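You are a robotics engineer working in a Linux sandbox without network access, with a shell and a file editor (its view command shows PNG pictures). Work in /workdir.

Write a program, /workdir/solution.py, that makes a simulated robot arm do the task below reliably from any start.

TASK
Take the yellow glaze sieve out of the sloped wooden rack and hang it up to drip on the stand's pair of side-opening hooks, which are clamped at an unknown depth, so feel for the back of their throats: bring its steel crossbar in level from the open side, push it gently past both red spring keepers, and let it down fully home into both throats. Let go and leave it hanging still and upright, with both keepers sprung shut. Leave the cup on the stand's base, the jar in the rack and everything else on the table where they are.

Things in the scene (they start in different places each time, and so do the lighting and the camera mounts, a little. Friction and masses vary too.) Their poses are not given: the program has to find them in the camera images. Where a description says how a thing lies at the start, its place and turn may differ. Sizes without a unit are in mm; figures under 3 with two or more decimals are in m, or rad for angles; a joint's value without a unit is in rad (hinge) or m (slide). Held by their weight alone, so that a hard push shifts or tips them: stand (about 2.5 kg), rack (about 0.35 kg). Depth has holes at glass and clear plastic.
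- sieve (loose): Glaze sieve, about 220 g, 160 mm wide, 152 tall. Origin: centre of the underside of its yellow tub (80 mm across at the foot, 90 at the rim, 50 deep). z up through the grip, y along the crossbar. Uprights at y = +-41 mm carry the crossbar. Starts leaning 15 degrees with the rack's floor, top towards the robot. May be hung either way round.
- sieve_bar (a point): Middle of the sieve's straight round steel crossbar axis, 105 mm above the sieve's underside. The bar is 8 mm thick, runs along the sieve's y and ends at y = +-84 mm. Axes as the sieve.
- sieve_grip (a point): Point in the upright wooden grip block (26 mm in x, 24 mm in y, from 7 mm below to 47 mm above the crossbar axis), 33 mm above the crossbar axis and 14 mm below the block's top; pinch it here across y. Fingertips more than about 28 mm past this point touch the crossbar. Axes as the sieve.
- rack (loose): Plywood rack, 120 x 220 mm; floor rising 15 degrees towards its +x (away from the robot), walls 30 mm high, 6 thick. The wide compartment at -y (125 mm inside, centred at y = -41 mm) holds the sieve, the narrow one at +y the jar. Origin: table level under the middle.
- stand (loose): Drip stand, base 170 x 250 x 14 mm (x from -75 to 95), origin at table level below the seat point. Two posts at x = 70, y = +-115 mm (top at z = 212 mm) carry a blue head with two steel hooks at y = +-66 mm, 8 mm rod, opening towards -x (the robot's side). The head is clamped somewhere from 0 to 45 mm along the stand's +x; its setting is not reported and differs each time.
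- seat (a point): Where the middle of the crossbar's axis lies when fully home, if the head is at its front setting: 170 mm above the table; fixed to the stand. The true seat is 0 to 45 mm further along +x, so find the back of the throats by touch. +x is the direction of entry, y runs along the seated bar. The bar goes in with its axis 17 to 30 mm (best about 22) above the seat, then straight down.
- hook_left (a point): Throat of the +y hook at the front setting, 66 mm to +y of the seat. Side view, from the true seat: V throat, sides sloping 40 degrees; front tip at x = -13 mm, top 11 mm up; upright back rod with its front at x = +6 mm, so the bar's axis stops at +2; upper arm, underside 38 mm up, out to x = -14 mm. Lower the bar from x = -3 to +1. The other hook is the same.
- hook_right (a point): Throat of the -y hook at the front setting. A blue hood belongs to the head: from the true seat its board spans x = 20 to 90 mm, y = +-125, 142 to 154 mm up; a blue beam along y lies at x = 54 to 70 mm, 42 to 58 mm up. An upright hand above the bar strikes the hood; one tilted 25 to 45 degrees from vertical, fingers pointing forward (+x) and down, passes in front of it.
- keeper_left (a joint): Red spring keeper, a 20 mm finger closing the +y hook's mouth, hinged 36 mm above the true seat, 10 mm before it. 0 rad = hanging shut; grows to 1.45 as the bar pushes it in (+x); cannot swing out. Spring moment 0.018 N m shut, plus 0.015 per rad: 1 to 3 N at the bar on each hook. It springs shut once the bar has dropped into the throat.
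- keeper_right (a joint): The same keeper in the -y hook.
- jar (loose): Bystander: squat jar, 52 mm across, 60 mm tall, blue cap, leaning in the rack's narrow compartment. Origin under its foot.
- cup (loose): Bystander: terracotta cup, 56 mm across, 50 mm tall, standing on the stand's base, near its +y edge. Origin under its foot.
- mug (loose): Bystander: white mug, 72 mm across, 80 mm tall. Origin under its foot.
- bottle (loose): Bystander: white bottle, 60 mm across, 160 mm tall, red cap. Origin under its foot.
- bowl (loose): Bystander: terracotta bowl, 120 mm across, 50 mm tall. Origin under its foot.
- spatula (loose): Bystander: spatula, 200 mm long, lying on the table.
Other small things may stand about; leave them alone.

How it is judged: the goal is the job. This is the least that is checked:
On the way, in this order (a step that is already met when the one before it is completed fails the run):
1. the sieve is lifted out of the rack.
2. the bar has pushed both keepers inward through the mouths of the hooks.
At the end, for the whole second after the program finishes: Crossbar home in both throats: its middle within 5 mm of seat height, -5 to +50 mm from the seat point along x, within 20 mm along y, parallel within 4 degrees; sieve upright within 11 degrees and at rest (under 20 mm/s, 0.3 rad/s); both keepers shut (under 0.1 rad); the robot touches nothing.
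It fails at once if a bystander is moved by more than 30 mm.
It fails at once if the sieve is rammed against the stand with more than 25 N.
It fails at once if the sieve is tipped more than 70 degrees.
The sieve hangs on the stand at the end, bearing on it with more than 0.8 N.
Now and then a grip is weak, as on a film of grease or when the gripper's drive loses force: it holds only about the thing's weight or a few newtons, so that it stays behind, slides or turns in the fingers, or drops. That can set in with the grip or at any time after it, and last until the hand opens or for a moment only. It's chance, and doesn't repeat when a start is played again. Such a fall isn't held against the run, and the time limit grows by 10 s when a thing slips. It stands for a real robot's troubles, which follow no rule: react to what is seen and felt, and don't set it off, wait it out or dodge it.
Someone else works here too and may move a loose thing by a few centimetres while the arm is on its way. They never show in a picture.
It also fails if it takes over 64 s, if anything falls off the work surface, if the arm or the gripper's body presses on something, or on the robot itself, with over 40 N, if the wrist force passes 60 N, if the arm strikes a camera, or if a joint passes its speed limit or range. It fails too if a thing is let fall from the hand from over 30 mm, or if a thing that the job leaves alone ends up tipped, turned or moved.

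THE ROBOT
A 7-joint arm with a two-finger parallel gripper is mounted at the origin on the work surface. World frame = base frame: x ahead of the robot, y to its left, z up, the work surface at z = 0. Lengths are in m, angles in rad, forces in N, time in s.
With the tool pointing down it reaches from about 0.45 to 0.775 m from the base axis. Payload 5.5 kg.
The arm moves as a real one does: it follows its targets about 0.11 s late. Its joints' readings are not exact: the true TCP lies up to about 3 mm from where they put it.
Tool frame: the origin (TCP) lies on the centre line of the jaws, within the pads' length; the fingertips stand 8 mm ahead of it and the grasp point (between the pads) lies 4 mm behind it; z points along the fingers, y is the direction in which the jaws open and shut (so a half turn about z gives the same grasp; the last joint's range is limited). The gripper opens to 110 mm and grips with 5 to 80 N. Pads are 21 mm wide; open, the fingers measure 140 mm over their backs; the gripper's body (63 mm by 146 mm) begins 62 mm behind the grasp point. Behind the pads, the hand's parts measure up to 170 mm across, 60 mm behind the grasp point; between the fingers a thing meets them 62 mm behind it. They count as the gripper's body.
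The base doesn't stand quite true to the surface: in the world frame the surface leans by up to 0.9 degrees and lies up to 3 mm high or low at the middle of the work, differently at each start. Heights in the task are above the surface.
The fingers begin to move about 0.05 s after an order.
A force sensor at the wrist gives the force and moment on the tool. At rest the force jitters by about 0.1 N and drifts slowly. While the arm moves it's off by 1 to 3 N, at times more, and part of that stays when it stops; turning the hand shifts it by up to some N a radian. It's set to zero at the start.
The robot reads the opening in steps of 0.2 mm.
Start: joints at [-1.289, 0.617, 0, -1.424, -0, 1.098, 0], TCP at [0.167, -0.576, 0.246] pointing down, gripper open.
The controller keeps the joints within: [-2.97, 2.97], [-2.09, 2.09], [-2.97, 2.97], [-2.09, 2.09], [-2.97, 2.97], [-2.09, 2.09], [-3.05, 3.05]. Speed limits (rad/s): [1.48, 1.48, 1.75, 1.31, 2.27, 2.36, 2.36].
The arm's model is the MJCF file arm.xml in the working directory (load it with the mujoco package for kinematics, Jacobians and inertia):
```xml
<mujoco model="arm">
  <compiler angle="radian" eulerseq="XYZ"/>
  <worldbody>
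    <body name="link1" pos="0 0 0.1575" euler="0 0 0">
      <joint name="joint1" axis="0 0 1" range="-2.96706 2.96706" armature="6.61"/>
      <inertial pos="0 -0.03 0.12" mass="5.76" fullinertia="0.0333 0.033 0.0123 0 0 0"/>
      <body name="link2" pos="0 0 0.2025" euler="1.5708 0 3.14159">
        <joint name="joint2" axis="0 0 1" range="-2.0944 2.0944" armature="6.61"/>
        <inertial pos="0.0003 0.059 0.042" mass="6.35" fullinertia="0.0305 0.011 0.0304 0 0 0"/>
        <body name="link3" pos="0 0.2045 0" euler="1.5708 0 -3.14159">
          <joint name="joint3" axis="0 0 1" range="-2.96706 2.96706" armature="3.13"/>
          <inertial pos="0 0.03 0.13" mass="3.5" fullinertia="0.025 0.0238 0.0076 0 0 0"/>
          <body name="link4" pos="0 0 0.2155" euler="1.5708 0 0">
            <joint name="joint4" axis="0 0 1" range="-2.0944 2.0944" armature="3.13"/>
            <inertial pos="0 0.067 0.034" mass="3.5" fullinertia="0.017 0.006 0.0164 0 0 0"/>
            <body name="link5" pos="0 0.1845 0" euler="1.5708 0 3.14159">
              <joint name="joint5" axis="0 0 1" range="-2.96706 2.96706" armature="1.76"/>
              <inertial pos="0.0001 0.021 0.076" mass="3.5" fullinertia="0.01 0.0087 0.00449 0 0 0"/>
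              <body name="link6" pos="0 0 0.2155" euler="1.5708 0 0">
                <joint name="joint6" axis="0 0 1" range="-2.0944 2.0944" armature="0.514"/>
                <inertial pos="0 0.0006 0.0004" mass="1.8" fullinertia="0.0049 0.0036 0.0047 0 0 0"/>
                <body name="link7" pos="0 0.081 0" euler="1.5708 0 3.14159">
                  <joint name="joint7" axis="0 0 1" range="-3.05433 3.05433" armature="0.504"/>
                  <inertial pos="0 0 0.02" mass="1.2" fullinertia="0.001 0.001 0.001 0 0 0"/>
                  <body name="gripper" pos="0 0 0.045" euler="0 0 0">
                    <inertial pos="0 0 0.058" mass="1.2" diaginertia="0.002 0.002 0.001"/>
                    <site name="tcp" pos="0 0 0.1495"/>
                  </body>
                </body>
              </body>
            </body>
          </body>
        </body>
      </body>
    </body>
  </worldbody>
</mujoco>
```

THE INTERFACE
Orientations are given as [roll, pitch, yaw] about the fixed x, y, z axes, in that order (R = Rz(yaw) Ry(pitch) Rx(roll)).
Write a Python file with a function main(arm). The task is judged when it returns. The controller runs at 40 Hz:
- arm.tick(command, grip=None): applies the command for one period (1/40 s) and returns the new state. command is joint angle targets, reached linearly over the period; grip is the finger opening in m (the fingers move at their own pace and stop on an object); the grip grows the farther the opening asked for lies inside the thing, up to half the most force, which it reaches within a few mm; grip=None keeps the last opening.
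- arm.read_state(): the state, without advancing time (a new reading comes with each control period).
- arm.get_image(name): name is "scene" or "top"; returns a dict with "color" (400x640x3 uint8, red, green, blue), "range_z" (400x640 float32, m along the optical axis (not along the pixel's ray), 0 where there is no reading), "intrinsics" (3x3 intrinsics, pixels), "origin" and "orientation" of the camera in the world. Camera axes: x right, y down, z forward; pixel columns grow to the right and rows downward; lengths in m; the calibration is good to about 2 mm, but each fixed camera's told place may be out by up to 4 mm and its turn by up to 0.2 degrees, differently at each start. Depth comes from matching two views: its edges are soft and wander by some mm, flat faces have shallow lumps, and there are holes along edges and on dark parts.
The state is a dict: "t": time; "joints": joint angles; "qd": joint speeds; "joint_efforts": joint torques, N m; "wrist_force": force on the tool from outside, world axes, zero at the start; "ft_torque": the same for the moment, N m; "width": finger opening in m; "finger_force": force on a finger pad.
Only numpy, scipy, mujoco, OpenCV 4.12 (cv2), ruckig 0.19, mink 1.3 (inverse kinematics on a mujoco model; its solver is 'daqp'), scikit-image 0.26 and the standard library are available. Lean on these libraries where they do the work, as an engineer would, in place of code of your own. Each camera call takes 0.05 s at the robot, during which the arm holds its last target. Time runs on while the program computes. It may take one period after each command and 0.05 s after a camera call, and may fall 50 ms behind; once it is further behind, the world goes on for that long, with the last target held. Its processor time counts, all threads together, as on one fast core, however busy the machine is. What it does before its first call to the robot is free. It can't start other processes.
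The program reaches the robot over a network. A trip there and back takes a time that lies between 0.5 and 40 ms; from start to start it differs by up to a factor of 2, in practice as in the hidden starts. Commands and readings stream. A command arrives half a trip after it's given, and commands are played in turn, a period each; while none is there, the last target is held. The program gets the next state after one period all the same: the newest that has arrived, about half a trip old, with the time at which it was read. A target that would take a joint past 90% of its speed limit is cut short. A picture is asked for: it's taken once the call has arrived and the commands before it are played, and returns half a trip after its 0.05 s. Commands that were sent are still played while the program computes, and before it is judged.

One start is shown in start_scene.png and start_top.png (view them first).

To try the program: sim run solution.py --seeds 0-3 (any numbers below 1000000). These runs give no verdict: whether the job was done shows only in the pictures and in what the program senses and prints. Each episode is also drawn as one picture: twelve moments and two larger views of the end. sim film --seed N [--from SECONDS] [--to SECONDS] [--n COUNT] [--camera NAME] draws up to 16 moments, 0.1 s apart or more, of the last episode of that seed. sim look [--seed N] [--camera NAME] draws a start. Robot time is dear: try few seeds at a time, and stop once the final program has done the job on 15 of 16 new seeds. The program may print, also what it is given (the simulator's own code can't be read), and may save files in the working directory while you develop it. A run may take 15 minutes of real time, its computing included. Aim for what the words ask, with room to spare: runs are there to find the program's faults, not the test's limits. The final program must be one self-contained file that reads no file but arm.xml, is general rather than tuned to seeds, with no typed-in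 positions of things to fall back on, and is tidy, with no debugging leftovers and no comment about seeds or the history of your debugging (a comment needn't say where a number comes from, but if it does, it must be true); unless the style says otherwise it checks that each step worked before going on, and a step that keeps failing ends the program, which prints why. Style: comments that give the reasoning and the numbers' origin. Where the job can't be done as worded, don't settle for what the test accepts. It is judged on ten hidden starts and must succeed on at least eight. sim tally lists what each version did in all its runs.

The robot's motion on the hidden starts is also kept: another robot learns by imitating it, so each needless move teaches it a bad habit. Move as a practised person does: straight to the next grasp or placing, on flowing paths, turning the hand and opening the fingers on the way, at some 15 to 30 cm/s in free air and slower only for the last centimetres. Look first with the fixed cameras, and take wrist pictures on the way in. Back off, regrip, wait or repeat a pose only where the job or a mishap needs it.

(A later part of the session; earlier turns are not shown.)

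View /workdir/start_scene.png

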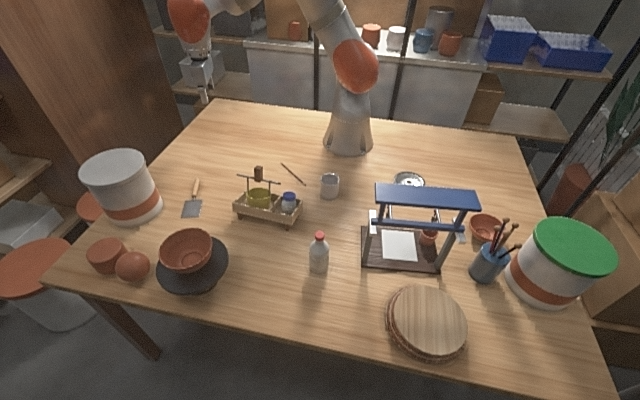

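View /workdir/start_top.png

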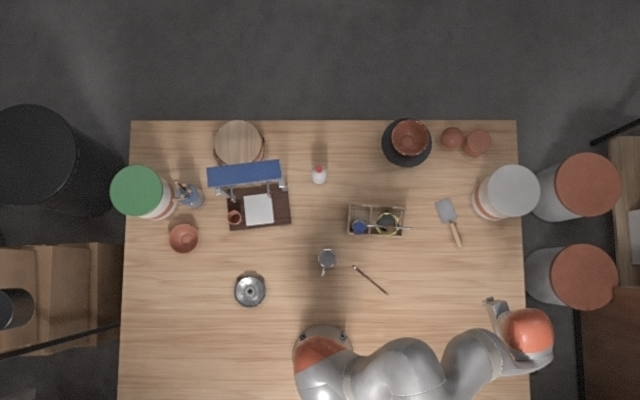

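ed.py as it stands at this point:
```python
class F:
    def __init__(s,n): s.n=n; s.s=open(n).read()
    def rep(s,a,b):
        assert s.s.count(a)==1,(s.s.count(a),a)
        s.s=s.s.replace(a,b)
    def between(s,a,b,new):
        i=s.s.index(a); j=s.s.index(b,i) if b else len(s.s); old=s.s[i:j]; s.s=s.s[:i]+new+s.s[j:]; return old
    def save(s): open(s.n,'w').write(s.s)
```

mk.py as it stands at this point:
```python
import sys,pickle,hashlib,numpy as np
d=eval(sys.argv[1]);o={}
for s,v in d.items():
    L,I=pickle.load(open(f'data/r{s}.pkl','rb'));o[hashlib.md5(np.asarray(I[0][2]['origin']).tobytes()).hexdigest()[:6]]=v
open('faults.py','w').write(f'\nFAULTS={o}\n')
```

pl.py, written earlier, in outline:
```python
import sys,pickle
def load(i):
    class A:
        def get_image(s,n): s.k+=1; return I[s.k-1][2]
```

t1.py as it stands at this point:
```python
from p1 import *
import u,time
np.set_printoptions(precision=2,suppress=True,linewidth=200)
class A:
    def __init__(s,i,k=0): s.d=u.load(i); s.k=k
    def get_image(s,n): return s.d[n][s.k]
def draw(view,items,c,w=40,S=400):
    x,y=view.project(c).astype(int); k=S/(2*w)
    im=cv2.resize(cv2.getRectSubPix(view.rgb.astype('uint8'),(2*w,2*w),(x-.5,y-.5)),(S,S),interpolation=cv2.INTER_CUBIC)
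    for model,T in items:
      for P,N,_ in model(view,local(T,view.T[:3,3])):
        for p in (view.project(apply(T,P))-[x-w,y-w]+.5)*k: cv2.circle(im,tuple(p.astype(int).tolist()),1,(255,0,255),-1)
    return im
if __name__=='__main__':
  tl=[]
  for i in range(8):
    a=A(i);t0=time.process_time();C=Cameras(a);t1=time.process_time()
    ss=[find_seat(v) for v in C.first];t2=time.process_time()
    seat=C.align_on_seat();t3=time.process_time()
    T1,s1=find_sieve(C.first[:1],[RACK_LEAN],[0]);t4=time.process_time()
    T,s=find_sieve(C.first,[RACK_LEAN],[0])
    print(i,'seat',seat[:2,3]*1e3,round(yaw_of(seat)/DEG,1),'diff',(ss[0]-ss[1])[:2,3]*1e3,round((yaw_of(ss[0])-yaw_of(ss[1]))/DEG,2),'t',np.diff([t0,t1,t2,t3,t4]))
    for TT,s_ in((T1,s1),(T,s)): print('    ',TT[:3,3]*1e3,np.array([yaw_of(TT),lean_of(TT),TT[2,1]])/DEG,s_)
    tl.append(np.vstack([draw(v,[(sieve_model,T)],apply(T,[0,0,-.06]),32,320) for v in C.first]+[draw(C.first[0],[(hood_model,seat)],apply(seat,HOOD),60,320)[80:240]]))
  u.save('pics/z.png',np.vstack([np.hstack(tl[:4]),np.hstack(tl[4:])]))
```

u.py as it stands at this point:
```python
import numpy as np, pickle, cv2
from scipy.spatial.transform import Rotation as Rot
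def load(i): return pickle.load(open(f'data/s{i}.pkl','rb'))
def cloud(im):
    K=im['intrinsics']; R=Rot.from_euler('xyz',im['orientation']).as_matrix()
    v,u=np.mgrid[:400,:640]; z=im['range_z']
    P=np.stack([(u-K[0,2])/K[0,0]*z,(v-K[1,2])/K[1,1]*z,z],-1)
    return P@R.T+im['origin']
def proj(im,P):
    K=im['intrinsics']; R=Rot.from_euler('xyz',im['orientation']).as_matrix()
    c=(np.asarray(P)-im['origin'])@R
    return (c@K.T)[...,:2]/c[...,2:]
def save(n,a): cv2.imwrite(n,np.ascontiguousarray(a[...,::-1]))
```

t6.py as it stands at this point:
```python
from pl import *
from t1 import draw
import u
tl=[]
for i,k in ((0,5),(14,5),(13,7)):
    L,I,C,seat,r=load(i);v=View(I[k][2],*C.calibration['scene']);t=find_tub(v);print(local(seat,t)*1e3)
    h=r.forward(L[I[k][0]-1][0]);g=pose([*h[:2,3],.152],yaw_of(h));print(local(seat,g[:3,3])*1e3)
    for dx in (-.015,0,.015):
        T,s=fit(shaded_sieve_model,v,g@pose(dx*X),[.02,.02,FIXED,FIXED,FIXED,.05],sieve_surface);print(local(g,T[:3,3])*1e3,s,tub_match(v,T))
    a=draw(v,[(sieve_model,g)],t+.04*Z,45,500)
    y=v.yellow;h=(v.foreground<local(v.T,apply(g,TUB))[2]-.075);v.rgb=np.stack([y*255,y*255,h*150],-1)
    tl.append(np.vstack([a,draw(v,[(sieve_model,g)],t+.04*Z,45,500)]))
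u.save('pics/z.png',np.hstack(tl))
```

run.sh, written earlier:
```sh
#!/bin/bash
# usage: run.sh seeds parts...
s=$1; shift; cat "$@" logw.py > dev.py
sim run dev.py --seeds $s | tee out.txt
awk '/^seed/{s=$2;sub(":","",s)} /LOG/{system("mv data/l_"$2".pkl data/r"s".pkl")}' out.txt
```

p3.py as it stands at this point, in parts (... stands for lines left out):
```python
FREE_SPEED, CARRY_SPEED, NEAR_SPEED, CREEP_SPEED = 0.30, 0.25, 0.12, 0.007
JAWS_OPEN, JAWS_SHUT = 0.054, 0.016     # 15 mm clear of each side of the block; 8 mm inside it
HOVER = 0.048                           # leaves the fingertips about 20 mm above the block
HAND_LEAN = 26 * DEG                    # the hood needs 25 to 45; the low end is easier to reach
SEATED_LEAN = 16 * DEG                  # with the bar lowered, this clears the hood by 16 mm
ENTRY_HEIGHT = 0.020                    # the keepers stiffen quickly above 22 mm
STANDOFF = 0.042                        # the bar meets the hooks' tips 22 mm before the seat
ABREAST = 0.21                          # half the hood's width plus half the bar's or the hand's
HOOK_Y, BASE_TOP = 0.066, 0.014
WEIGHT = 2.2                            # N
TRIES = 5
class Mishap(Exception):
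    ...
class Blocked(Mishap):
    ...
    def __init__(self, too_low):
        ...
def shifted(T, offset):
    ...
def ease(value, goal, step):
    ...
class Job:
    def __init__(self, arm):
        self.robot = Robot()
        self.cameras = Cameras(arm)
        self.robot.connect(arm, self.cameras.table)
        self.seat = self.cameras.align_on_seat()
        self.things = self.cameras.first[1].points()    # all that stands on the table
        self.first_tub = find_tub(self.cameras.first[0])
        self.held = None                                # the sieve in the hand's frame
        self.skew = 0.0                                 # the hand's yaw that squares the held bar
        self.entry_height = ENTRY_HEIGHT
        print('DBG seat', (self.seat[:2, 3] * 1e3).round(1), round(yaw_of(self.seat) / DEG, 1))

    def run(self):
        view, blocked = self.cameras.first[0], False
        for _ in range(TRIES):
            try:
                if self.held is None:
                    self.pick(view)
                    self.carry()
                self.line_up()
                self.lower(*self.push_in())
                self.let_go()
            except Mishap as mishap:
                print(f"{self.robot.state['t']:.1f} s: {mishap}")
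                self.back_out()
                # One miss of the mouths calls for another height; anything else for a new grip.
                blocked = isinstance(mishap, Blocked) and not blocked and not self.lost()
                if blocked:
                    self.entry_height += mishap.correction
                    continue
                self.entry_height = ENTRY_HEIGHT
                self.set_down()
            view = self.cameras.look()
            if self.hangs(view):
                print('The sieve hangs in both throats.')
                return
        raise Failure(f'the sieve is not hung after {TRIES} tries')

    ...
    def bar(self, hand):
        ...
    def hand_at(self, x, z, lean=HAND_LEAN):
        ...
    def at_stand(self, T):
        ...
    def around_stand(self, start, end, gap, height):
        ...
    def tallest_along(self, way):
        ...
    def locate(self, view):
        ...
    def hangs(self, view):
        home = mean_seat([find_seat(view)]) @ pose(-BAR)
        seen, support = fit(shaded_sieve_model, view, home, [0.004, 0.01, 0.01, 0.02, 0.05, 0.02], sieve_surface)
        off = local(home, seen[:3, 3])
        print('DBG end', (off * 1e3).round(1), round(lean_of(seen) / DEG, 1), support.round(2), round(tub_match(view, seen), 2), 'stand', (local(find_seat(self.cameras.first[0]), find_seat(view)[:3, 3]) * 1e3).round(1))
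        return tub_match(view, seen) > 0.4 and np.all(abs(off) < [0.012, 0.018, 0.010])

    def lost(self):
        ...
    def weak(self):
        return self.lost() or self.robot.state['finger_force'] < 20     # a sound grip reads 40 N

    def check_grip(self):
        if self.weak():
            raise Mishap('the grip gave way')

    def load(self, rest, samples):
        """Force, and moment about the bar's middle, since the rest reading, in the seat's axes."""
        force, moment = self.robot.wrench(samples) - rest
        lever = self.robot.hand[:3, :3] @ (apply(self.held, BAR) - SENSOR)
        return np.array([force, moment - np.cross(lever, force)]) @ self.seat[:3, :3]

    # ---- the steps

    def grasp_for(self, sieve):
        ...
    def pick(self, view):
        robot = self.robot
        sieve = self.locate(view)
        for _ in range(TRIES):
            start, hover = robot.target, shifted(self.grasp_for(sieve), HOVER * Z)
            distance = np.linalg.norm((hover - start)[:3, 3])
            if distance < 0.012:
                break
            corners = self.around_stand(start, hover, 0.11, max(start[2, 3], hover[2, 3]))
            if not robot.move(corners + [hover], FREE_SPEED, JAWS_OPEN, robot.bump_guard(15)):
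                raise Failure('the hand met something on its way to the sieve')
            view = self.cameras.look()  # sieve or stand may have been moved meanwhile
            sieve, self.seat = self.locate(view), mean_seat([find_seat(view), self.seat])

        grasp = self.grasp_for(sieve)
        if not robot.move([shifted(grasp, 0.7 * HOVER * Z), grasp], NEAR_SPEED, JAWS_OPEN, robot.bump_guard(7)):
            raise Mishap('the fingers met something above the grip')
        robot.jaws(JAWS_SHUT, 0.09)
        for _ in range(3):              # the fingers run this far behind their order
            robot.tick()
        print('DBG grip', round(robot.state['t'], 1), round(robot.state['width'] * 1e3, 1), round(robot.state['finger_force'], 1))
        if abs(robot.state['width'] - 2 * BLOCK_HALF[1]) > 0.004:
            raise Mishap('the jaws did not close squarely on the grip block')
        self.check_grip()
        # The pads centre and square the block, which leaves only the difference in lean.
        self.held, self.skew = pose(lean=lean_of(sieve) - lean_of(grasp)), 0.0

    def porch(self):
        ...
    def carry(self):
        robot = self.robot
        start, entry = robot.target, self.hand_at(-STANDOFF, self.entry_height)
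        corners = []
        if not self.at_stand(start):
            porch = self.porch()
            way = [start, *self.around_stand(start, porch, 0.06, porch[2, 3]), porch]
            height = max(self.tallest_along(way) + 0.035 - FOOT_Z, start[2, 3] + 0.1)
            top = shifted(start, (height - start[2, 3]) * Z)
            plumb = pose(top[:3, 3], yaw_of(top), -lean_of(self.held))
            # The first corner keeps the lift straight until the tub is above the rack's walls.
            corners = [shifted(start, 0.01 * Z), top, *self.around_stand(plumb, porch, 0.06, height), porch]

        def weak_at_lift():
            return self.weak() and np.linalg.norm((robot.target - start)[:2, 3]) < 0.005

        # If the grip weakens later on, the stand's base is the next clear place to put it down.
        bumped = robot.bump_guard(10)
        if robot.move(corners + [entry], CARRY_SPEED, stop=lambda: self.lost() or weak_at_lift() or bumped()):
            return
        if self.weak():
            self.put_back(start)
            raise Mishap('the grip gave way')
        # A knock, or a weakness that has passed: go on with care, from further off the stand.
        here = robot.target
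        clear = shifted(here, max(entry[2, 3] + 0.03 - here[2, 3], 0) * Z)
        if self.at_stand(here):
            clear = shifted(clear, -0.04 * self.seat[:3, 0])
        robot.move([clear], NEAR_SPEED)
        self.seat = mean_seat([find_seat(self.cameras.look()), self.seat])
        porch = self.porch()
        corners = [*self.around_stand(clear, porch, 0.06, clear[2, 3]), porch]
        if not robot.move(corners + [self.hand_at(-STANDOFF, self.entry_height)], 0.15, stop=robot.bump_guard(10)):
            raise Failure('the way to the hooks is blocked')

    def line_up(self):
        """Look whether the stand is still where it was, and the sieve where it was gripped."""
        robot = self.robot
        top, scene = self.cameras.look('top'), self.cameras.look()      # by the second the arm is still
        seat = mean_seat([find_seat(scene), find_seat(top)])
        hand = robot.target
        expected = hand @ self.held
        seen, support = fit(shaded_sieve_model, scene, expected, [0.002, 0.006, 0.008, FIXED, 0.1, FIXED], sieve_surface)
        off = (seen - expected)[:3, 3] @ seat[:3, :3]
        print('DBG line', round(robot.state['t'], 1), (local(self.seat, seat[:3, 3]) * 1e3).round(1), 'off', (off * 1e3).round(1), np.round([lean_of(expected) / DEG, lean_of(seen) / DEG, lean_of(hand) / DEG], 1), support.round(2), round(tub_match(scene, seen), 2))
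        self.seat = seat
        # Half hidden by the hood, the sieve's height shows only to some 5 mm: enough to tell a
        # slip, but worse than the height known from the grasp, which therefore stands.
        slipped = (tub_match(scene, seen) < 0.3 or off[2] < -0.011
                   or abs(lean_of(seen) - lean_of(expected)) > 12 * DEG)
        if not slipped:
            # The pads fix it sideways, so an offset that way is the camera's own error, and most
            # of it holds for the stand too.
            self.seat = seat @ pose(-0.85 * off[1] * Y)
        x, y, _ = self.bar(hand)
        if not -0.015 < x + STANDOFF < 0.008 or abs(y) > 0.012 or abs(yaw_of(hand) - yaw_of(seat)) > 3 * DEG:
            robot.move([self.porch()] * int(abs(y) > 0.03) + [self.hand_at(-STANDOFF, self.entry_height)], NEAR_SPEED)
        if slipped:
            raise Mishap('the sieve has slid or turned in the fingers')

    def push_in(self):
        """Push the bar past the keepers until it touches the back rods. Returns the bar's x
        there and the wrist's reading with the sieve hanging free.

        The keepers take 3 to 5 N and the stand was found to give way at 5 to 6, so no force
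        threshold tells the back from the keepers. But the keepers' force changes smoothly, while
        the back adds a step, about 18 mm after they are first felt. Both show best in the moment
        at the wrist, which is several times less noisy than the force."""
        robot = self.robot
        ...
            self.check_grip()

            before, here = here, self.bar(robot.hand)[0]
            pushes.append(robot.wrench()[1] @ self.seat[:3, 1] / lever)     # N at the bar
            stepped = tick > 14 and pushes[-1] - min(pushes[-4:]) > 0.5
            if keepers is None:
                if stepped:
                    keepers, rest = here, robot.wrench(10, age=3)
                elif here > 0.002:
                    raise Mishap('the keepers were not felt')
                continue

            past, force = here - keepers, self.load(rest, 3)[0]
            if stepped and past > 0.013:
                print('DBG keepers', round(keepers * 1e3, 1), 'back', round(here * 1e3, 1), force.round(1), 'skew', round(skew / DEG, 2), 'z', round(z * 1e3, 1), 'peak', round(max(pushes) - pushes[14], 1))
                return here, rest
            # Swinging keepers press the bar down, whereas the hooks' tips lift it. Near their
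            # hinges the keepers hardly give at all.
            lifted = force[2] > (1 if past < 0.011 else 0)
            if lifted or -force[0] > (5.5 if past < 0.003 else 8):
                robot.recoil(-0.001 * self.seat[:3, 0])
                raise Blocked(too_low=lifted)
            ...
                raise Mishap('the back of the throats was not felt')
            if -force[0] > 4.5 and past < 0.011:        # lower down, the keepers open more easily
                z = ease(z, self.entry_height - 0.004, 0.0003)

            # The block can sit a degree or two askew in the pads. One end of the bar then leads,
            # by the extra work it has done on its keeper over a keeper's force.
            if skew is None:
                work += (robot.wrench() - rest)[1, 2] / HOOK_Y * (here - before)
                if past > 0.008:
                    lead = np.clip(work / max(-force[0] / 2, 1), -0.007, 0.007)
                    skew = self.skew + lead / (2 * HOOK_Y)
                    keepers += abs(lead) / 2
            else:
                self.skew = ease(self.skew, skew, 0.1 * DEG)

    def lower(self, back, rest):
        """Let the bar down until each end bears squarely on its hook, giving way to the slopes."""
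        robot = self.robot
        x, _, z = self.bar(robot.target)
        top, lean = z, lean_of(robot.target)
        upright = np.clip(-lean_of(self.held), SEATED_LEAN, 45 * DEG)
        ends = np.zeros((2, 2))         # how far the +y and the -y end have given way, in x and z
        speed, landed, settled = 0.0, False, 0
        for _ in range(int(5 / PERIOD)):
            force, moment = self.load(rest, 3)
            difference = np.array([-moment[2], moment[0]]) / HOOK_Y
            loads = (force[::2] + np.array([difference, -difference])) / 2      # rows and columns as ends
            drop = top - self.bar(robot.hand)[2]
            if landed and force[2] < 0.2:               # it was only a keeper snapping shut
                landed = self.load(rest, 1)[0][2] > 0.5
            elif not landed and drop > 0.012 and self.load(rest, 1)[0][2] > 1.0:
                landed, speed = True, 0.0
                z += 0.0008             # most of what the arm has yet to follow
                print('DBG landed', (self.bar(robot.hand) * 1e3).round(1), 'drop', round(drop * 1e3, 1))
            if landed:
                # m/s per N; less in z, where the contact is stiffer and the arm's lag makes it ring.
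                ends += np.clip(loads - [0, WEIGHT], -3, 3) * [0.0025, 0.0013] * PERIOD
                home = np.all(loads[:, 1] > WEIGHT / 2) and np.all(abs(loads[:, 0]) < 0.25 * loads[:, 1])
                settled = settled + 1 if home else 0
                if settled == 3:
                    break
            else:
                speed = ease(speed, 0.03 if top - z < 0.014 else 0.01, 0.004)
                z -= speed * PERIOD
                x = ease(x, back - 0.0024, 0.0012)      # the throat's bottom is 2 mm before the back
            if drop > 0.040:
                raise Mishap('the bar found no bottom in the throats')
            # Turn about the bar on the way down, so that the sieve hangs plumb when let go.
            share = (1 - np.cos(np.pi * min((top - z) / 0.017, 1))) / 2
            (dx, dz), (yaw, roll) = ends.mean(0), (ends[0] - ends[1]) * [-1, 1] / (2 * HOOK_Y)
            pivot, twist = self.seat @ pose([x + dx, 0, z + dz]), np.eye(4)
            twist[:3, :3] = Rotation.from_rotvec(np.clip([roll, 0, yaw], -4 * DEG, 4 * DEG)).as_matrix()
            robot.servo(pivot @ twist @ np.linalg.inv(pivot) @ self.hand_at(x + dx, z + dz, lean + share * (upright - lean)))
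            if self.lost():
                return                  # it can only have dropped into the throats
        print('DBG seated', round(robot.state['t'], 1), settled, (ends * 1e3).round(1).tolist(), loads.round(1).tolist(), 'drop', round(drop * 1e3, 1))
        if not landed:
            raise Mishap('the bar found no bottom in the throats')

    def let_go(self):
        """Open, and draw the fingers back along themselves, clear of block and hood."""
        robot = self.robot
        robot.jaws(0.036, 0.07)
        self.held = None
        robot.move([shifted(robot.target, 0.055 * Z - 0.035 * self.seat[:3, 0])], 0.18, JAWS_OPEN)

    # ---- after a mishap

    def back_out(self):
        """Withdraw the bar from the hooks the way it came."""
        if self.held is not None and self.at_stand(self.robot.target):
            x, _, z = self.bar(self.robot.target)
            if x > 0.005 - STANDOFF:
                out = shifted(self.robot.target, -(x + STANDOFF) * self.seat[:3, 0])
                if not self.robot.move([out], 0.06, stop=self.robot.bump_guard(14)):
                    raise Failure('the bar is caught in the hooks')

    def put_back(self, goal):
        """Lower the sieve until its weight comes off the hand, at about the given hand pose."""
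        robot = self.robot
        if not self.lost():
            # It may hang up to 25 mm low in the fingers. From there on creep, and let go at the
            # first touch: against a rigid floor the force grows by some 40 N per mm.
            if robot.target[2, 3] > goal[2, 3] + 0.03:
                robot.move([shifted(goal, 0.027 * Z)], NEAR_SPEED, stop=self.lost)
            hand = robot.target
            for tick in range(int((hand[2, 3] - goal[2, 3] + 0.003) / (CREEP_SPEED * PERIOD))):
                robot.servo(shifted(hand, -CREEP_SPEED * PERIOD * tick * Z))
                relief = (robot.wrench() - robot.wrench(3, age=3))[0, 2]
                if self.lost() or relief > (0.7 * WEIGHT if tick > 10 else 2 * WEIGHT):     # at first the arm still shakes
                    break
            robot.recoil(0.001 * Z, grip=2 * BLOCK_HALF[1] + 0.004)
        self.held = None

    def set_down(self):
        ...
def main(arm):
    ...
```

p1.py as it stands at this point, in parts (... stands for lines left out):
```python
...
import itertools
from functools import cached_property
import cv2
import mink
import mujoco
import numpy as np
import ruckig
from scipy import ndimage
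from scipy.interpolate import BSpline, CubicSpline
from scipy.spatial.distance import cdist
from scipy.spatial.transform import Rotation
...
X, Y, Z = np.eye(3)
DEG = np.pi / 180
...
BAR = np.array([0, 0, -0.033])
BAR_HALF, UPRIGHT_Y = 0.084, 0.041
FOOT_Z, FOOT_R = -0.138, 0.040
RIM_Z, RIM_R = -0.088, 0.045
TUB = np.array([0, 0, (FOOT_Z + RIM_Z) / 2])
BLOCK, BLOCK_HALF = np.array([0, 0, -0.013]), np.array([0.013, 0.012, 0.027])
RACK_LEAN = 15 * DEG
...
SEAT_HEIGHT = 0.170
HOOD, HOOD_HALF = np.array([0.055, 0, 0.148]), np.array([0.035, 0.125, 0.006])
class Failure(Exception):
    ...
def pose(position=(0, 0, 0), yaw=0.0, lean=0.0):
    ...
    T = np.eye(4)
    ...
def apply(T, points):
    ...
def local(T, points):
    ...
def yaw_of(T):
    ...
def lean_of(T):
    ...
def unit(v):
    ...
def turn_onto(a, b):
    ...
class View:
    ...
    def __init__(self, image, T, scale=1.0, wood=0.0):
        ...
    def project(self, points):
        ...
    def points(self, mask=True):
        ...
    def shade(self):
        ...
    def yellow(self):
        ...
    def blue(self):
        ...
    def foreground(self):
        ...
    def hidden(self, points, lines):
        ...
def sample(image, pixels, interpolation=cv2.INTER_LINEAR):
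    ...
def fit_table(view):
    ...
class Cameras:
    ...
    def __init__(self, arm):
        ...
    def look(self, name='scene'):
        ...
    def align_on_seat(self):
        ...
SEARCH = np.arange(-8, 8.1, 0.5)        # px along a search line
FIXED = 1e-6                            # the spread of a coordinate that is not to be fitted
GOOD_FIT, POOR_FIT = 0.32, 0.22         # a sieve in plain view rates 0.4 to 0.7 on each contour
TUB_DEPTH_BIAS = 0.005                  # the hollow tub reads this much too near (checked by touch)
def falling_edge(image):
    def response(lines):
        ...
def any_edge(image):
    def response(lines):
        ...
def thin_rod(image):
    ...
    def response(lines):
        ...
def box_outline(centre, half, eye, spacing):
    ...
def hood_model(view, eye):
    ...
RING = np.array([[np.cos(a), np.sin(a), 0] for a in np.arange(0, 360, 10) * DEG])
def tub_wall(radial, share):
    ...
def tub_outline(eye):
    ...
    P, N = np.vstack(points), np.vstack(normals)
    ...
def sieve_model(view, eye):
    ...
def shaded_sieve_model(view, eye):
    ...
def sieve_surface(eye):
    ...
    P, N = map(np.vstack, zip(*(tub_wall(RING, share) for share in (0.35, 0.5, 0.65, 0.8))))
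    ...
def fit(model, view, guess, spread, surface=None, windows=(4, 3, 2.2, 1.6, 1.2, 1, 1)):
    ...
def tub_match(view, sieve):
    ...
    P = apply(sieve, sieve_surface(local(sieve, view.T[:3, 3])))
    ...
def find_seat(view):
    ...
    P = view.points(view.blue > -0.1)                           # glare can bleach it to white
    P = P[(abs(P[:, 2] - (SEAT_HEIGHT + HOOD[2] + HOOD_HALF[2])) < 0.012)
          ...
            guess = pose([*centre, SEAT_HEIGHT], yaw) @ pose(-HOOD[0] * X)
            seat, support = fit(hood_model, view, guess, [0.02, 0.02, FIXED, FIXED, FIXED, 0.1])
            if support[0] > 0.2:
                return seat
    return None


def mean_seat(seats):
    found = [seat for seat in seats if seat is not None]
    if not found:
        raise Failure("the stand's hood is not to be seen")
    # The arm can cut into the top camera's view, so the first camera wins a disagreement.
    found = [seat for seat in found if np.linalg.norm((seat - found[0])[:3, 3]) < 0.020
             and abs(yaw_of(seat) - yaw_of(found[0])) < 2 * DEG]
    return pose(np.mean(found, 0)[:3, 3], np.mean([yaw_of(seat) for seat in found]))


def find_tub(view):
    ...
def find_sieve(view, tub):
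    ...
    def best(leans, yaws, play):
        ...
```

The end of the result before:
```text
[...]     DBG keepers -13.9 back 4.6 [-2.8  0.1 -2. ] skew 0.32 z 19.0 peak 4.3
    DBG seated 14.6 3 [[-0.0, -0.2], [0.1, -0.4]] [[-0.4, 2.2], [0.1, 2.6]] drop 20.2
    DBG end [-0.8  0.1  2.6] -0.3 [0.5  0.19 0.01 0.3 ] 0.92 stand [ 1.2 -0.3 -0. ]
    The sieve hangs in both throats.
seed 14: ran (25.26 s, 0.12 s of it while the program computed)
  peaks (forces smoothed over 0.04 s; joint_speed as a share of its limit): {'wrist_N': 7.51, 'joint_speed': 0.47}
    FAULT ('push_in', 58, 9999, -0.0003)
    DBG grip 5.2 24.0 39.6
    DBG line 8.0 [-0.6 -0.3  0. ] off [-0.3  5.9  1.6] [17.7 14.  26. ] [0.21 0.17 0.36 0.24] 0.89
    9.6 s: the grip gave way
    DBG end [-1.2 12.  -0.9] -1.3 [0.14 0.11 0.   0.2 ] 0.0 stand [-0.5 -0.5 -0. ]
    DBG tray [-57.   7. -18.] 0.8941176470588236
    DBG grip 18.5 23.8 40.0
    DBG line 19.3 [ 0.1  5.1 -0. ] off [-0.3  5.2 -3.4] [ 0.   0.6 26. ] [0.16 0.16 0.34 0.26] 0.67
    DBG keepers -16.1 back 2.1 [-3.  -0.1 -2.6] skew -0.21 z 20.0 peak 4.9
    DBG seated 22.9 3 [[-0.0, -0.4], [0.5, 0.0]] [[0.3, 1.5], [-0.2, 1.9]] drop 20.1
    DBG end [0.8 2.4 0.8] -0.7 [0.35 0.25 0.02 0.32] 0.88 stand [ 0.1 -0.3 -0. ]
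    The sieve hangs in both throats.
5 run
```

```bash
cd /workdir; python - <<'E'
from ed import F
f=F('p3.py')
f.between("    def back_out(self):","    def put_back(",'''    def back_out(self):
        """Withdraw the bar the way it came. If it has slipped down behind the hooks' tips,
        pulling would drag the stand: let go instead, and give the sieve time to come to rest."""
        robot = self.robot
        if self.held is None or self.rest is None:
            return
        hand = robot.target
        for distance in np.arange(0, self.bar(hand)[0] + STANDOFF, 0.035 * PERIOD):
            robot.servo(shifted(hand, -distance * self.seat[:3, 0]))
            if self.lost() or self.load(2)[0, 0] > 2.5:
                robot.recoil(0.001 * self.seat[:3, 0])
                self.let_go()
                for _ in range(int(2 / PERIOD)):
                    robot.tick()
                break
        self.rest = None

''')
f.rep('''    def load(self, rest, samples):
        """Force, and moment about the bar's middle, since the rest reading, in the seat's axes."""
        force, moment = self.robot.wrench(samples) - rest''','''    def load(self, samples):
        """The stand's force on the bar, and its moment about the bar's middle, in the seat's axes."""
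        force, moment = self.robot.wrench(samples) - self.rest''')
f.s=f.s.replace("self.load(rest, ","self.load(")
f.rep("keepers, rest = here,","keepers, self.rest = here,")
f.rep("return here, rest","return here")
f.rep("(robot.wrench() - rest)[1, 2]","(robot.wrench() - self.rest)[1, 2]")
f.rep("self.lower(*self.push_in())","self.lower(self.push_in())")
f.rep("def lower(self, back, rest):","def lower(self, back):")
f.rep(''' Returns the bar's x
        there and the wrist's reading with the sieve hanging free.''',''' Returns its x there.''')
f.rep("        self.skew = 0.0   ","        self.rest = None                                # the wrist's reading just before the keepers\n        self.skew = 0.0   ")
f.rep('''            if drop > 0.040:
                raise Mishap('the bar found no bottom in the throats')
''','''            if drop > 0.036:
                break
''')
f.rep("        self.held = None\n        robot.move([shifted(robot.target, 0.055","        self.held = self.rest = None\n        robot.move([shifted(robot.target, 0.055")
f.rep("        seat = mean_seat([find_seat(scene), find_seat(top)])\n","        seat = mean_seat([find_seat(scene), find_seat(top)], self.seat)\n")
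f.rep("mean_seat([find_seat(view), self.seat])","mean_seat([find_seat(view)], self.seat)")
f.rep("mean_seat([find_seat(self.cameras.look()), self.seat])","mean_seat([find_seat(self.cameras.look())], self.seat)")
f.rep("mean_seat([find_seat(view)]) @","mean_seat([find_seat(view)], self.seat) @")
f.save()
f=F('p1.py')
f.rep('''def mean_seat(seats):
    found = [seat for seat in seats if seat is not None]
    if not found:
''','''def mean_seat(seats, last_seen=None):
    """The mean of the cameras' findings; if they have none, the seat as it was last seen."""
    found = [seat for seat in seats if seat is not None] or [last_seen]
    if found[0] is None:
''');f.save()
E
python mk.py "{0:('push_in',72,5,.001),8:('push_in',80,9999,-.00005),11:('push_in',78,4,.001)}"; bash run.sh 0,8,11 p1.py p2.py p3.py faults.py inj.py | grep -v -E "LOG|printed|DBG seat |landed|drawn|DBG sieve"
cat p1.py p2.py p3.py > look.py; cat >> look.py <<'E'
def main(arm):
    j=Job(arm);r=j.robot
    print('seats',[find_seat(v) is not None for v in j.cameras.first])
    # dry planning only
    Q=[]
    def follow(t,grip=None,stop=None): Q.append(np.vstack([r.q,t])); r.q=t[-1]; return True
    r.follow=follow;r.jaws=lambda *a:None;r.tick=lambda *a,**k:None;r.state=dict(r.state,width=.024,finger_force=40)
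    j.cameras.look=lambda *a:j.cameras.first[0]
    j.pick(j.cameras.first[0]);j.carry()
    print('PLAN v',max((abs(np.diff(q,axis=0))/.025/JOINT_SPEED).max() for q in Q).round(2),'q4',max(abs(q[:,3]).max() for q in Q).round(3),'q7',max(abs(q[:,6]).max() for q in Q).round(2),'T',[len(q)/40 for q in Q],'rho',round(-lean_of(j.held)/DEG),'lean',round(lean_of(j.hand_at(0,.02))/DEG),'top',round(max(r.forward(q)[2,3] for q in Q[-1]),3))
E
sim run look.py --seeds 100-129 | grep -E "DBG sieve|PLAN|False|Fail|Error" | uniq | paste - - | sed 's/  */ /g'
```

```text
seed 0: ran (14.82 s, 0.35 s of it while the program computed)
  peaks (forces smoothed over 0.04 s; joint_speed as a share of its limit): {'wrist_N': 6.0, 'joint_speed': 0.62}
    FAULT ('push_in', 72, 5, 0.001)
    DBG grip 4.2 23.8 39.8
    DBG line 7.8 [ 0.4 -0.1  0. ] off [-0.2 -1.8  1. ] [ 0.1 -0.  26. ] [0.35 0.05 0.09 0.28] 0.95
    9.7 s: the grip gave way
    DBG end [-0.2  2.6 -0.6] -0.1 [0.   0.04 0.   0.08] 0.06 stand [0.3 0.2 0. ]
    DBG tray [ -6. -13. -18.] 0.0
    Stopped: the sieve has fallen over, or its grip is hidden.
seed 8: ran (26.07 s, 0.16 s of it while the program computed)
  peaks (forces smoothed over 0.04 s; joint_speed as a share of its limit): {'wrist_N': 6.47, 'joint_speed': 0.6}
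    FAULT ('push_in', 80, 9999, -5e-05)
    DBG grip 4.4 23.8 39.8
    DBG line 7.5 [1.2 0.1 0. ] off [-0.1 -3.6 -3.7] [ 0.1 -3.  26. ] [0.34 0.12 0.13 0.25] 0.98
    9.7 s: the grip gave way
    DBG end [ -4.2 -11.  -12. ] -3.4 [0.37 0.16 0.   0.27] 0.04 stand [0.5 0.  0. ]
    DBG tray [-44.  -4. -18.] 0.9176470588235294
    DBG grip 18.7 23.8 39.9
    DBG line 19.5 [ 0.1 -3.3  0. ] off [ 0.1 -1.6 -4.3] [ 0.  -1.4 26. ] [0.4  0.1  0.17 0.26] 1.0
    DBG keepers -15.2 back 1.9 [-2.8  0.  -2.6] skew 0.98 z 20.0 peak 4.6
    DBG seated 23.6 3 [[1.2, -1.3], [-0.2, -0.3]] [[-0.4, 2.3], [0.1, 2.2]] drop 20.7
    DBG end [ 0.5 -2.2  0.8] -0.6 [0.47 0.29 0.02 0.27] 0.95 stand [0.6 0.  0. ]
    The sieve hangs in both throats.
seed 11: ran (13.81 s, 0.1 s of it while the program computed)
  peaks (forces smoothed over 0.04 s; joint_speed as a share of its limit): {'wrist_N': 5.82, 'joint_speed': 0.6}
    FAULT ('push_in', 78, 4, 0.001)
    DBG grip 4.0 24.0 39.6
    DBG line 6.9 [ 1.9 -0.2  0. ] off [-0.8 -5.7 -1.4] [13.1 11.7 26. ] [0.41 0.18 0.2  0.38] 0.94
    9.0 s: the grip gave way
    DBG end [-1.3 -0.3  3.6] -0.6 [0.56 0.27 0.01 0.38] 0.94 stand [ 0.4  0.  -0. ]
    The sieve hangs in both throats.
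3 run
 DBG sieve [476.2 136. 161.8] [ 0.1 15.1 0.2] [0.65 0.54 0.47]	 PLAN v 0.5 q4 2.063 q7 0.89 T [3.325, 0.925, 2.6] rho 3 lean 26 top 0.262
 DBG sieve [553. 152. 161.4] [-9.5 15.1 0.1] [0.48 0.46 0.55]	 PLAN v 0.63 q4 2.063 q7 2.25 T [3.925, 0.925, 3.275] rho 24 lean 26 top 0.261
 DBG sieve [ 500.9 -331. 161.9] [-8.5 15. 0.1] [0.6 0.64 0.61]	 PLAN v 0.67 q4 2.063 q7 2.22 T [2.45, 0.925, 3.55] rho 26 lean 26 top 0.262
 DBG sieve [479. 131.6 162. ] [ 7.8 15.3 0. ] [0.52 0.51 0.52]	 PLAN v 0.46 q4 2.063 q7 1.01 T [3.5, 0.925, 2.575] rho 1 lean 26 top 0.262
 DBG sieve [ 484.5 -278.5 160.7] [-5.9 15.1 -0. ] [0.63 0.63 0.61]	 PLAN v 0.65 q4 2.063 q7 2.04 T [2.35, 0.925, 3.425] rho 21 lean 26 top 0.261
 DBG sieve [ 532.3 -332.6 161.9] [-1.4 15.2 -0. ] [0.61 0.57 0.57]	 PLAN v 0.66 q4 2.063 q7 2.06 T [2.375, 0.925, 3.35] rho 26 lean 26 top 0.262
 DBG sieve [546.8 195.7 160.9] [-7.9 15.1 -0.1] [0.62 0.6 0.56]	 PLAN v 0.66 q4 2.063 q7 2.33 T [4.0, 0.925, 3.2] rho 26 lean 26 top 0.261
 DBG sieve [ 525.3 -348. 160.2] [ 9.3 15.1 -0.1] [0.56 0.61 0.52]	 PLAN v 0.62 q4 2.063 q7 2.05 T [2.3, 0.925, 3.3] rho 26 lean 26 top 0.26
 DBG sieve [ 526.6 -360.2 161.4] [ 4.9 15.1 -0. ] [0.55 0.63 0.59]	 PLAN v 0.66 q4 2.064 q7 2.05 T [2.275, 0.925, 3.6] rho 26 lean 26 top 0.261
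 DBG sieve [525.5 269.6 159.5] [ 1.9 15.3 0. ] [0.42 0.54 0.48]	 PLAN v 0.67 q4 2.064 q7 2.28 T [4.125, 0.925, 3.3] rho 26 lean 26 top 0.259
 DBG sieve [542.6 237.1 160.1] [10.4 15.1 0.1] [0.62 0.51 0.59]	 PLAN v 0.47 q4 2.049 q7 0.79 T [3.75, 0.925, 2.6] rho 11 lean 26 top 0.26
 DBG sieve [ 509.8 -307.5 161.3] [10.3 15.1 -0.1] [0.58 0.48 0.57]	 PLAN v 0.64 q4 2.063 q7 2.15 T [2.35, 0.925, 3.075] rho 26 lean 26 top 0.261
 DBG sieve [ 556.7 -248.3 161.6] [-2.3 15.1 0. ] [0.53 0.48 0.4 ]	 PLAN v 0.7 q4 2.064 q7 2.3 T [2.725, 0.925, 3.95] rho 26 lean 26 top 0.262
 DBG sieve [ 480.8 -251.5 160.3] [-6.9 15.1 0. ] [0.58 0.59 0.56]	 PLAN v 0.61 q4 2.063 q7 1.54 T [2.2, 0.925, 2.975] rho 15 lean 26 top 0.26
 DBG sieve [485.6 202.7 162.6] [ 1.6 15.2 -0.1] [0.47 0.57 0.55]	 PLAN v 0.61 q4 2.064 q7 1.21 T [3.675, 0.925, 2.825] rho 10 lean 26 top 0.263
 DBG sieve [547.6 152. 160. ] [-10.8 15.2 0.1] [0.54 0.49 0.57]	 PLAN v 0.63 q4 2.063 q7 2.26 T [3.975, 0.925, 3.35] rho 24 lean 26 top 0.26
 DBG sieve [ 546.6 -271.7 161.7] [-1.5 15.2 -0.1] [0.57 0.45 0.52]	 PLAN v 0.62 q4 2.063 q7 2.21 T [2.575, 0.925, 2.925] rho 26 lean 26 top 0.262
 DBG sieve [ 525. -276. 160.3] [ 2.6 15.2 -0. ] [0.44 0.46 0.46]	 PLAN v 0.66 q4 2.063 q7 2.2 T [2.475, 0.925, 3.275] rho 26 lean 26 top 0.26
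 DBG sieve [564. 152.3 161.2] [ 7.7 15.4 0. ] [0.33 0.51 0.56]	 PLAN v 0.44 q4 2.027 q7 0.76 T [3.55, 0.925, 2.725] rho 10 lean 26 top 0.261
 DBG sieve [ 505.7 -310.9 161.2] [-2.3 15.2 -0.1] [0.51 0.61 0.54]	 PLAN v 0.62 q4 2.063 q7 2.22 T [2.425, 0.925, 3.25] rho 26 lean 26 top 0.261
 DBG sieve [ 494.4 -319.6 159.2] [-4.2 15.1 0. ] [0.51 0.61 0.57]	 PLAN v 0.67 q4 2.063 q7 2.25 T [2.475, 0.925, 3.35] rho 26 lean 26 top 0.259
 DBG sieve [ 489. -269.7 162.4] [-4. 15.1 0. ] [0.53 0.54 0.47]	 PLAN v 0.63 q4 2.063 q7 2.03 T [2.35, 0.925, 3.35] rho 21 lean 26 top 0.262
 DBG sieve [ 580. -223.1 160.8] [-6.8 15.1 0. ] [0.52 0.61 0.54]	 PLAN v 0.47 q4 1.988 q7 1.1 T [2.45, 0.925, 2.825] rho 14 lean 26 top 0.261
 DBG sieve [552.4 145. 161.2] [-5.4 15.1 -0. ] [0.56 0.54 0.61]	 PLAN v 0.64 q4 2.063 q7 2.13 T [3.775, 0.925, 3.0] rho 22 lean 26 top 0.261
 DBG sieve [578.5 251. 159.5] [ 7. 15.1 0. ] [0.59 0.57 0.5 ]	 PLAN v 0.51 q4 2.048 q7 1.13 T [3.825, 0.925, 2.8] rho 17 lean 26 top 0.259
 DBG sieve [ 555.8 -301.9 160.8] [ 9. 15. 0.1] [0.51 0.56 0.39]	 PLAN v 0.6 q4 2.034 q7 2.07 T [2.4, 0.925, 3.375] rho 26 lean 26 top 0.261
 DBG sieve [ 509. -336.5 162.2] [ 7.4 15.1 0. ] [0.16 0.51 0.5 ]	 PLAN v 0.6 q4 2.049 q7 2.1 T [2.3, 0.925, 3.225] rho 26 lean 26 top 0.262
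 DBG sieve [ 568.2 -261.1 161.3] [11.4 15.1 0.1] [0.46 0.46 0.5 ]	 PLAN v 0.65 q4 2.063 q7 2.1 T [2.5, 0.925, 3.15] rho 26 lean 26 top 0.261
 DBG sieve [500.3 253.5 160.9] [ 3.6 15.1 0. ] [0.4 0.49 0.27]	 PLAN v 0.64 q4 2.063 q7 2.01 T [4.0, 0.925, 3.05] rho 21 lean 26 top 0.261
 DBG sieve [567.1 151.2 161.2] [-6.1 15.1 -0. ] [0.4 0.5 0.38]	 PLAN v 0.65 q4 2.063 q7 2.38 T [4.225, 0.925, 3.55] rho 25 lean 26 top 0.261
```

```bash
cd /workdir; cat > sw.py <<'E'

_lg=Job.let_go
def _l(self):
    print('pitch',round(lean_of(self.robot.target@self.held)/DEG,1))
    self.robot.jaws(0.036, 0.07)
    V=[self.cameras.look() for _ in range(44)];home=self.seat@pose(-BAR);u,v=V[0].project(apply(home,TUB)).astype(int)
    o=[]
    for w in V:
        y=np.log(w.rgb[v-6:v+28,u-12:u+12]+4)-w.wood;y=np.clip((y[...,1]-y[...,2])/.3,0,1);o.append(round(float(y.sum()/24),1))
    print(o)
    _lg(self)
Job.let_go=_l
E
bash run.sh 100,103,126 p1.py p2.py p3.py sw.py | grep -v -E "LOG|printed|DBG seat |landed|drawn";cat > t6.py <<'E'
from pl import *
from t1 import draw
import u
tl=[]
for i,k in ((126,0),(126,4),(126,-1),(103,4)):
    L,I,C,seat,r=load(i);v=View(I[k][2],*C.calibration['scene']);t=find_tub(v) if k==0 else apply(seat,[0,0,-.08])
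    a=draw(v,[],t+.04*Z,45,450)
    y=v.yellow;v.rgb=np.stack([y*255,y*255,(y>.5)*150],-1)
    tl.append(np.vstack([a,draw(v,[],t+.04*Z,45,450)]))
u.save('pics/z.png',np.hstack(tl))
E
python t6.py
```

View /workdir/pics/z.png

```text
seed 100: stopped at 15.44 s: the program stopped with an error, or used up its computing time (15.44 s, 0.12 s of it while the program computed)
  peaks (forces smoothed over 0.04 s; joint_speed as a share of its limit): {'wrist_N': 5.72, 'joint_speed': 0.48}
    Traceback (most recent call last):
      File "/workdir/dev.py", line 1001, in main
        _pk.dump((l.L,l.I),open(f'data/l_{h}.pkl','wb'))
        ~~~~~~~~^^^^^^^^^^^^^^^^^^^^^^^^^^^^^^^^^^^^^^^^
    OSError: [Errno 27] File too large
    DBG sieve [476.2 136.  161.8] [ 0.1 15.1  0.2] [0.65 0.54 0.47]
    DBG sieve [474.2 135.2 163.9] [ 5.5 15.1  0.1] [0.59 0.5  0.37]
    DBG grip 5.0 24.7 39.0
    DBG line 7.6 [1.  0.8 0. ] off [-0.  -3.7 -1.6] [23.6 21.5 26. ] [0.44 0.22 0.22 0.32] 0.95
    DBG keepers -20.0 back -1.4 [-3.2  0.1 -2. ] skew 3.04 z 20.0 peak 4.3
    DBG seated 11.9 3 [[0.1, -4.5], [2.3, -1.3]] [[-0.2, 2.3], [0.2, 1.2]] drop 18.1
    pitch 13.8
    [18.2, 16.2, 12.6, 10.4, 8.9, 8.5, 9.7, 11.3, 13.9, 16.6, 17.9, 18.3, 17.9, 16.7, 15.0, 12.0, 10.8, 10.4, 10.4, 11.4, 12.6, 14.7, 16.4, 17.0, 17.0, 16.3, 15.1, 13.6, 12.4, 11.8, 11.8, 12.1, 13.3, 14.0, 14.9, 15.2, 15.1, 14.8, 14.4, 13.7, 13.4, 13.4, 13.6, 14.0]
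    DBG end [-0.2  1.8 -1.9] -1.4 [0.55 0.4  0.03 0.41] 0.9 stand [-0.1  0.3  0. ]
    The sieve hangs in both throats.
seed 103: stopped at 14.95 s: the program stopped with an error, or used up its computing time (14.95 s, 0.1 s of it while the program computed)
  peaks (forces smoothed over 0.04 s; joint_speed as a share of its limit): {'wrist_N': 5.92, 'joint_speed': 0.44}
    Traceback (most recent call last):
      File "/workdir/dev.py", line 1001, in main
        _pk.dump((l.L,l.I),open(f'data/l_{h}.pkl','wb'))
        ~~~~~~~~^^^^^^^^^^^^^^^^^^^^^^^^^^^^^^^^^^^^^^^^
    OSError: [Errno 27] File too large
    DBG sieve [479.  131.6 162. ] [ 7.8 15.3  0. ] [0.52 0.51 0.52]
    DBG sieve [477.  131.7 161.9] [ 6.5 15.3  0. ] [0.51 0.5  0.57]
    DBG grip 5.1 23.8 39.9
    DBG line 7.7 [0.4 0.  0. ] off [-0.2  3.   0.4] [25.3 23.3 26. ] [0.4  0.03 0.13 0.23] 0.97
    DBG keepers -18.5 back -0.3 [-3.6 -0.1 -1.9] skew -0.17 z 20.0 peak 5.5
    DBG seated 11.5 3 [[0.2, -0.5], [0.2, -0.3]] [[-0.5, 2.3], [0.1, 2.6]] drop 20.3
    pitch 15.3
    [19.6, 16.6, 12.8, 7.0, 5.3, 6.4, 10.1, 14.5, 18.2, 19.7, 20.5, 20.5, 19.7, 18.4, 16.0, 13.3, 10.7, 9.7, 11.5, 13.5, 16.4, 17.9, 19.0, 19.1, 19.0, 18.2, 16.8, 15.7, 14.5, 13.5, 13.8, 15.3, 16.0, 16.6, 17.0, 17.5, 17.2, 16.8, 16.6, 16.4, 16.4, 16.4, 16.7, 16.6]
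    DBG end [-1.6  1.5  1.9] -1.0 [0.43 0.22 0.03 0.29] 0.98 stand [0.1 0.1 0. ]
    The sieve hangs in both throats.
seed 126: stopped at 15.45 s: the program stopped with an error, or used up its computing time (15.45 s, 0.38 s of it while the program computed)
  peaks (forces smoothed over 0.04 s; joint_speed as a share of its limit): {'wrist_N': 6.5, 'joint_speed': 0.6}
    Traceback (most recent call last):
      File "/workdir/dev.py", line 1001, in main
        _pk.dump((l.L,l.I),open(f'data/l_{h}.pkl','wb'))
        ~~~~~~~~^^^^^^^^^^^^^^^^^^^^^^^^^^^^^^^^^^^^^^^^
    OSError: [Errno 27] File too large
    DBG sieve [ 509.  -336.5  162.2] [ 7.4 15.1  0. ] [0.16 0.51 0.5 ]
    DBG sieve [ 509.2 -337.1  160.5] [10.6 15.2  0. ] [0.23 0.65 0.48]
    DBG grip 4.2 24.0 39.7
    DBG line 7.4 [0.2 0.4 0. ] off [-0.  -2.1  1.7] [ 0.2 -1.5 26. ] [0.05 0.   0.06 0.2 ] 0.53
    DBG keepers -13.0 back 5.4 [-3.  0. -3.] skew 0.6 z 20.0 peak 5.0
    DBG seated 12.0 3 [[-0.3, -0.0], [1.1, -1.4]] [[0.1, 2.2], [-0.0, 1.7]] drop 22.6
    pitch 0.0
    [10.5, 10.4, 10.7, 10.8, 10.6, 10.6, 10.5, 10.6, 10.8, 10.7, 10.8, 10.7, 10.7, 10.7, 10.8, 10.7, 10.8, 10.7, 10.7, 10.8, 10.8, 10.8, 10.8, 10.6, 10.7, 10.7, 10.8, 10.9, 10.9, 10.7, 10.7, 10.8, 10.7, 10.9, 10.8, 10.7, 10.6, 10.8, 10.7, 10.8, 10.7, 10.7, 10.7, 10.7]
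    DBG end [-1.2  2.1  1.7] -0.3 [0.05 0.22 0.02 0.29] 0.22 stand [ 0.6  0.6 -0. ]
    DBG tray [  4.   4. -18.] 0.0
    Stopped: the yellow tub is not to be seen.
3 run
Traceback (most recent call last):
  File "/workdir/t6.py", line 6, in <module>
    L,I,C,seat,r=load(i);v=View(I[k][2],*C.calibration['scene']);t=find_tub(v) if k==0 else apply(seat,[0,0,-.08])
                 ~~~~^^^
  File "/workdir/pl.py", line 4, in load
    L,I=pickle.load(open(f'data/r{i}.pkl','rb'))
        ~~~~~~~~~~~^^^^^^^^^^^^^^^^^^^^^^^^^^^^^
_pickle.UnpicklingError: pickle data was truncated
```

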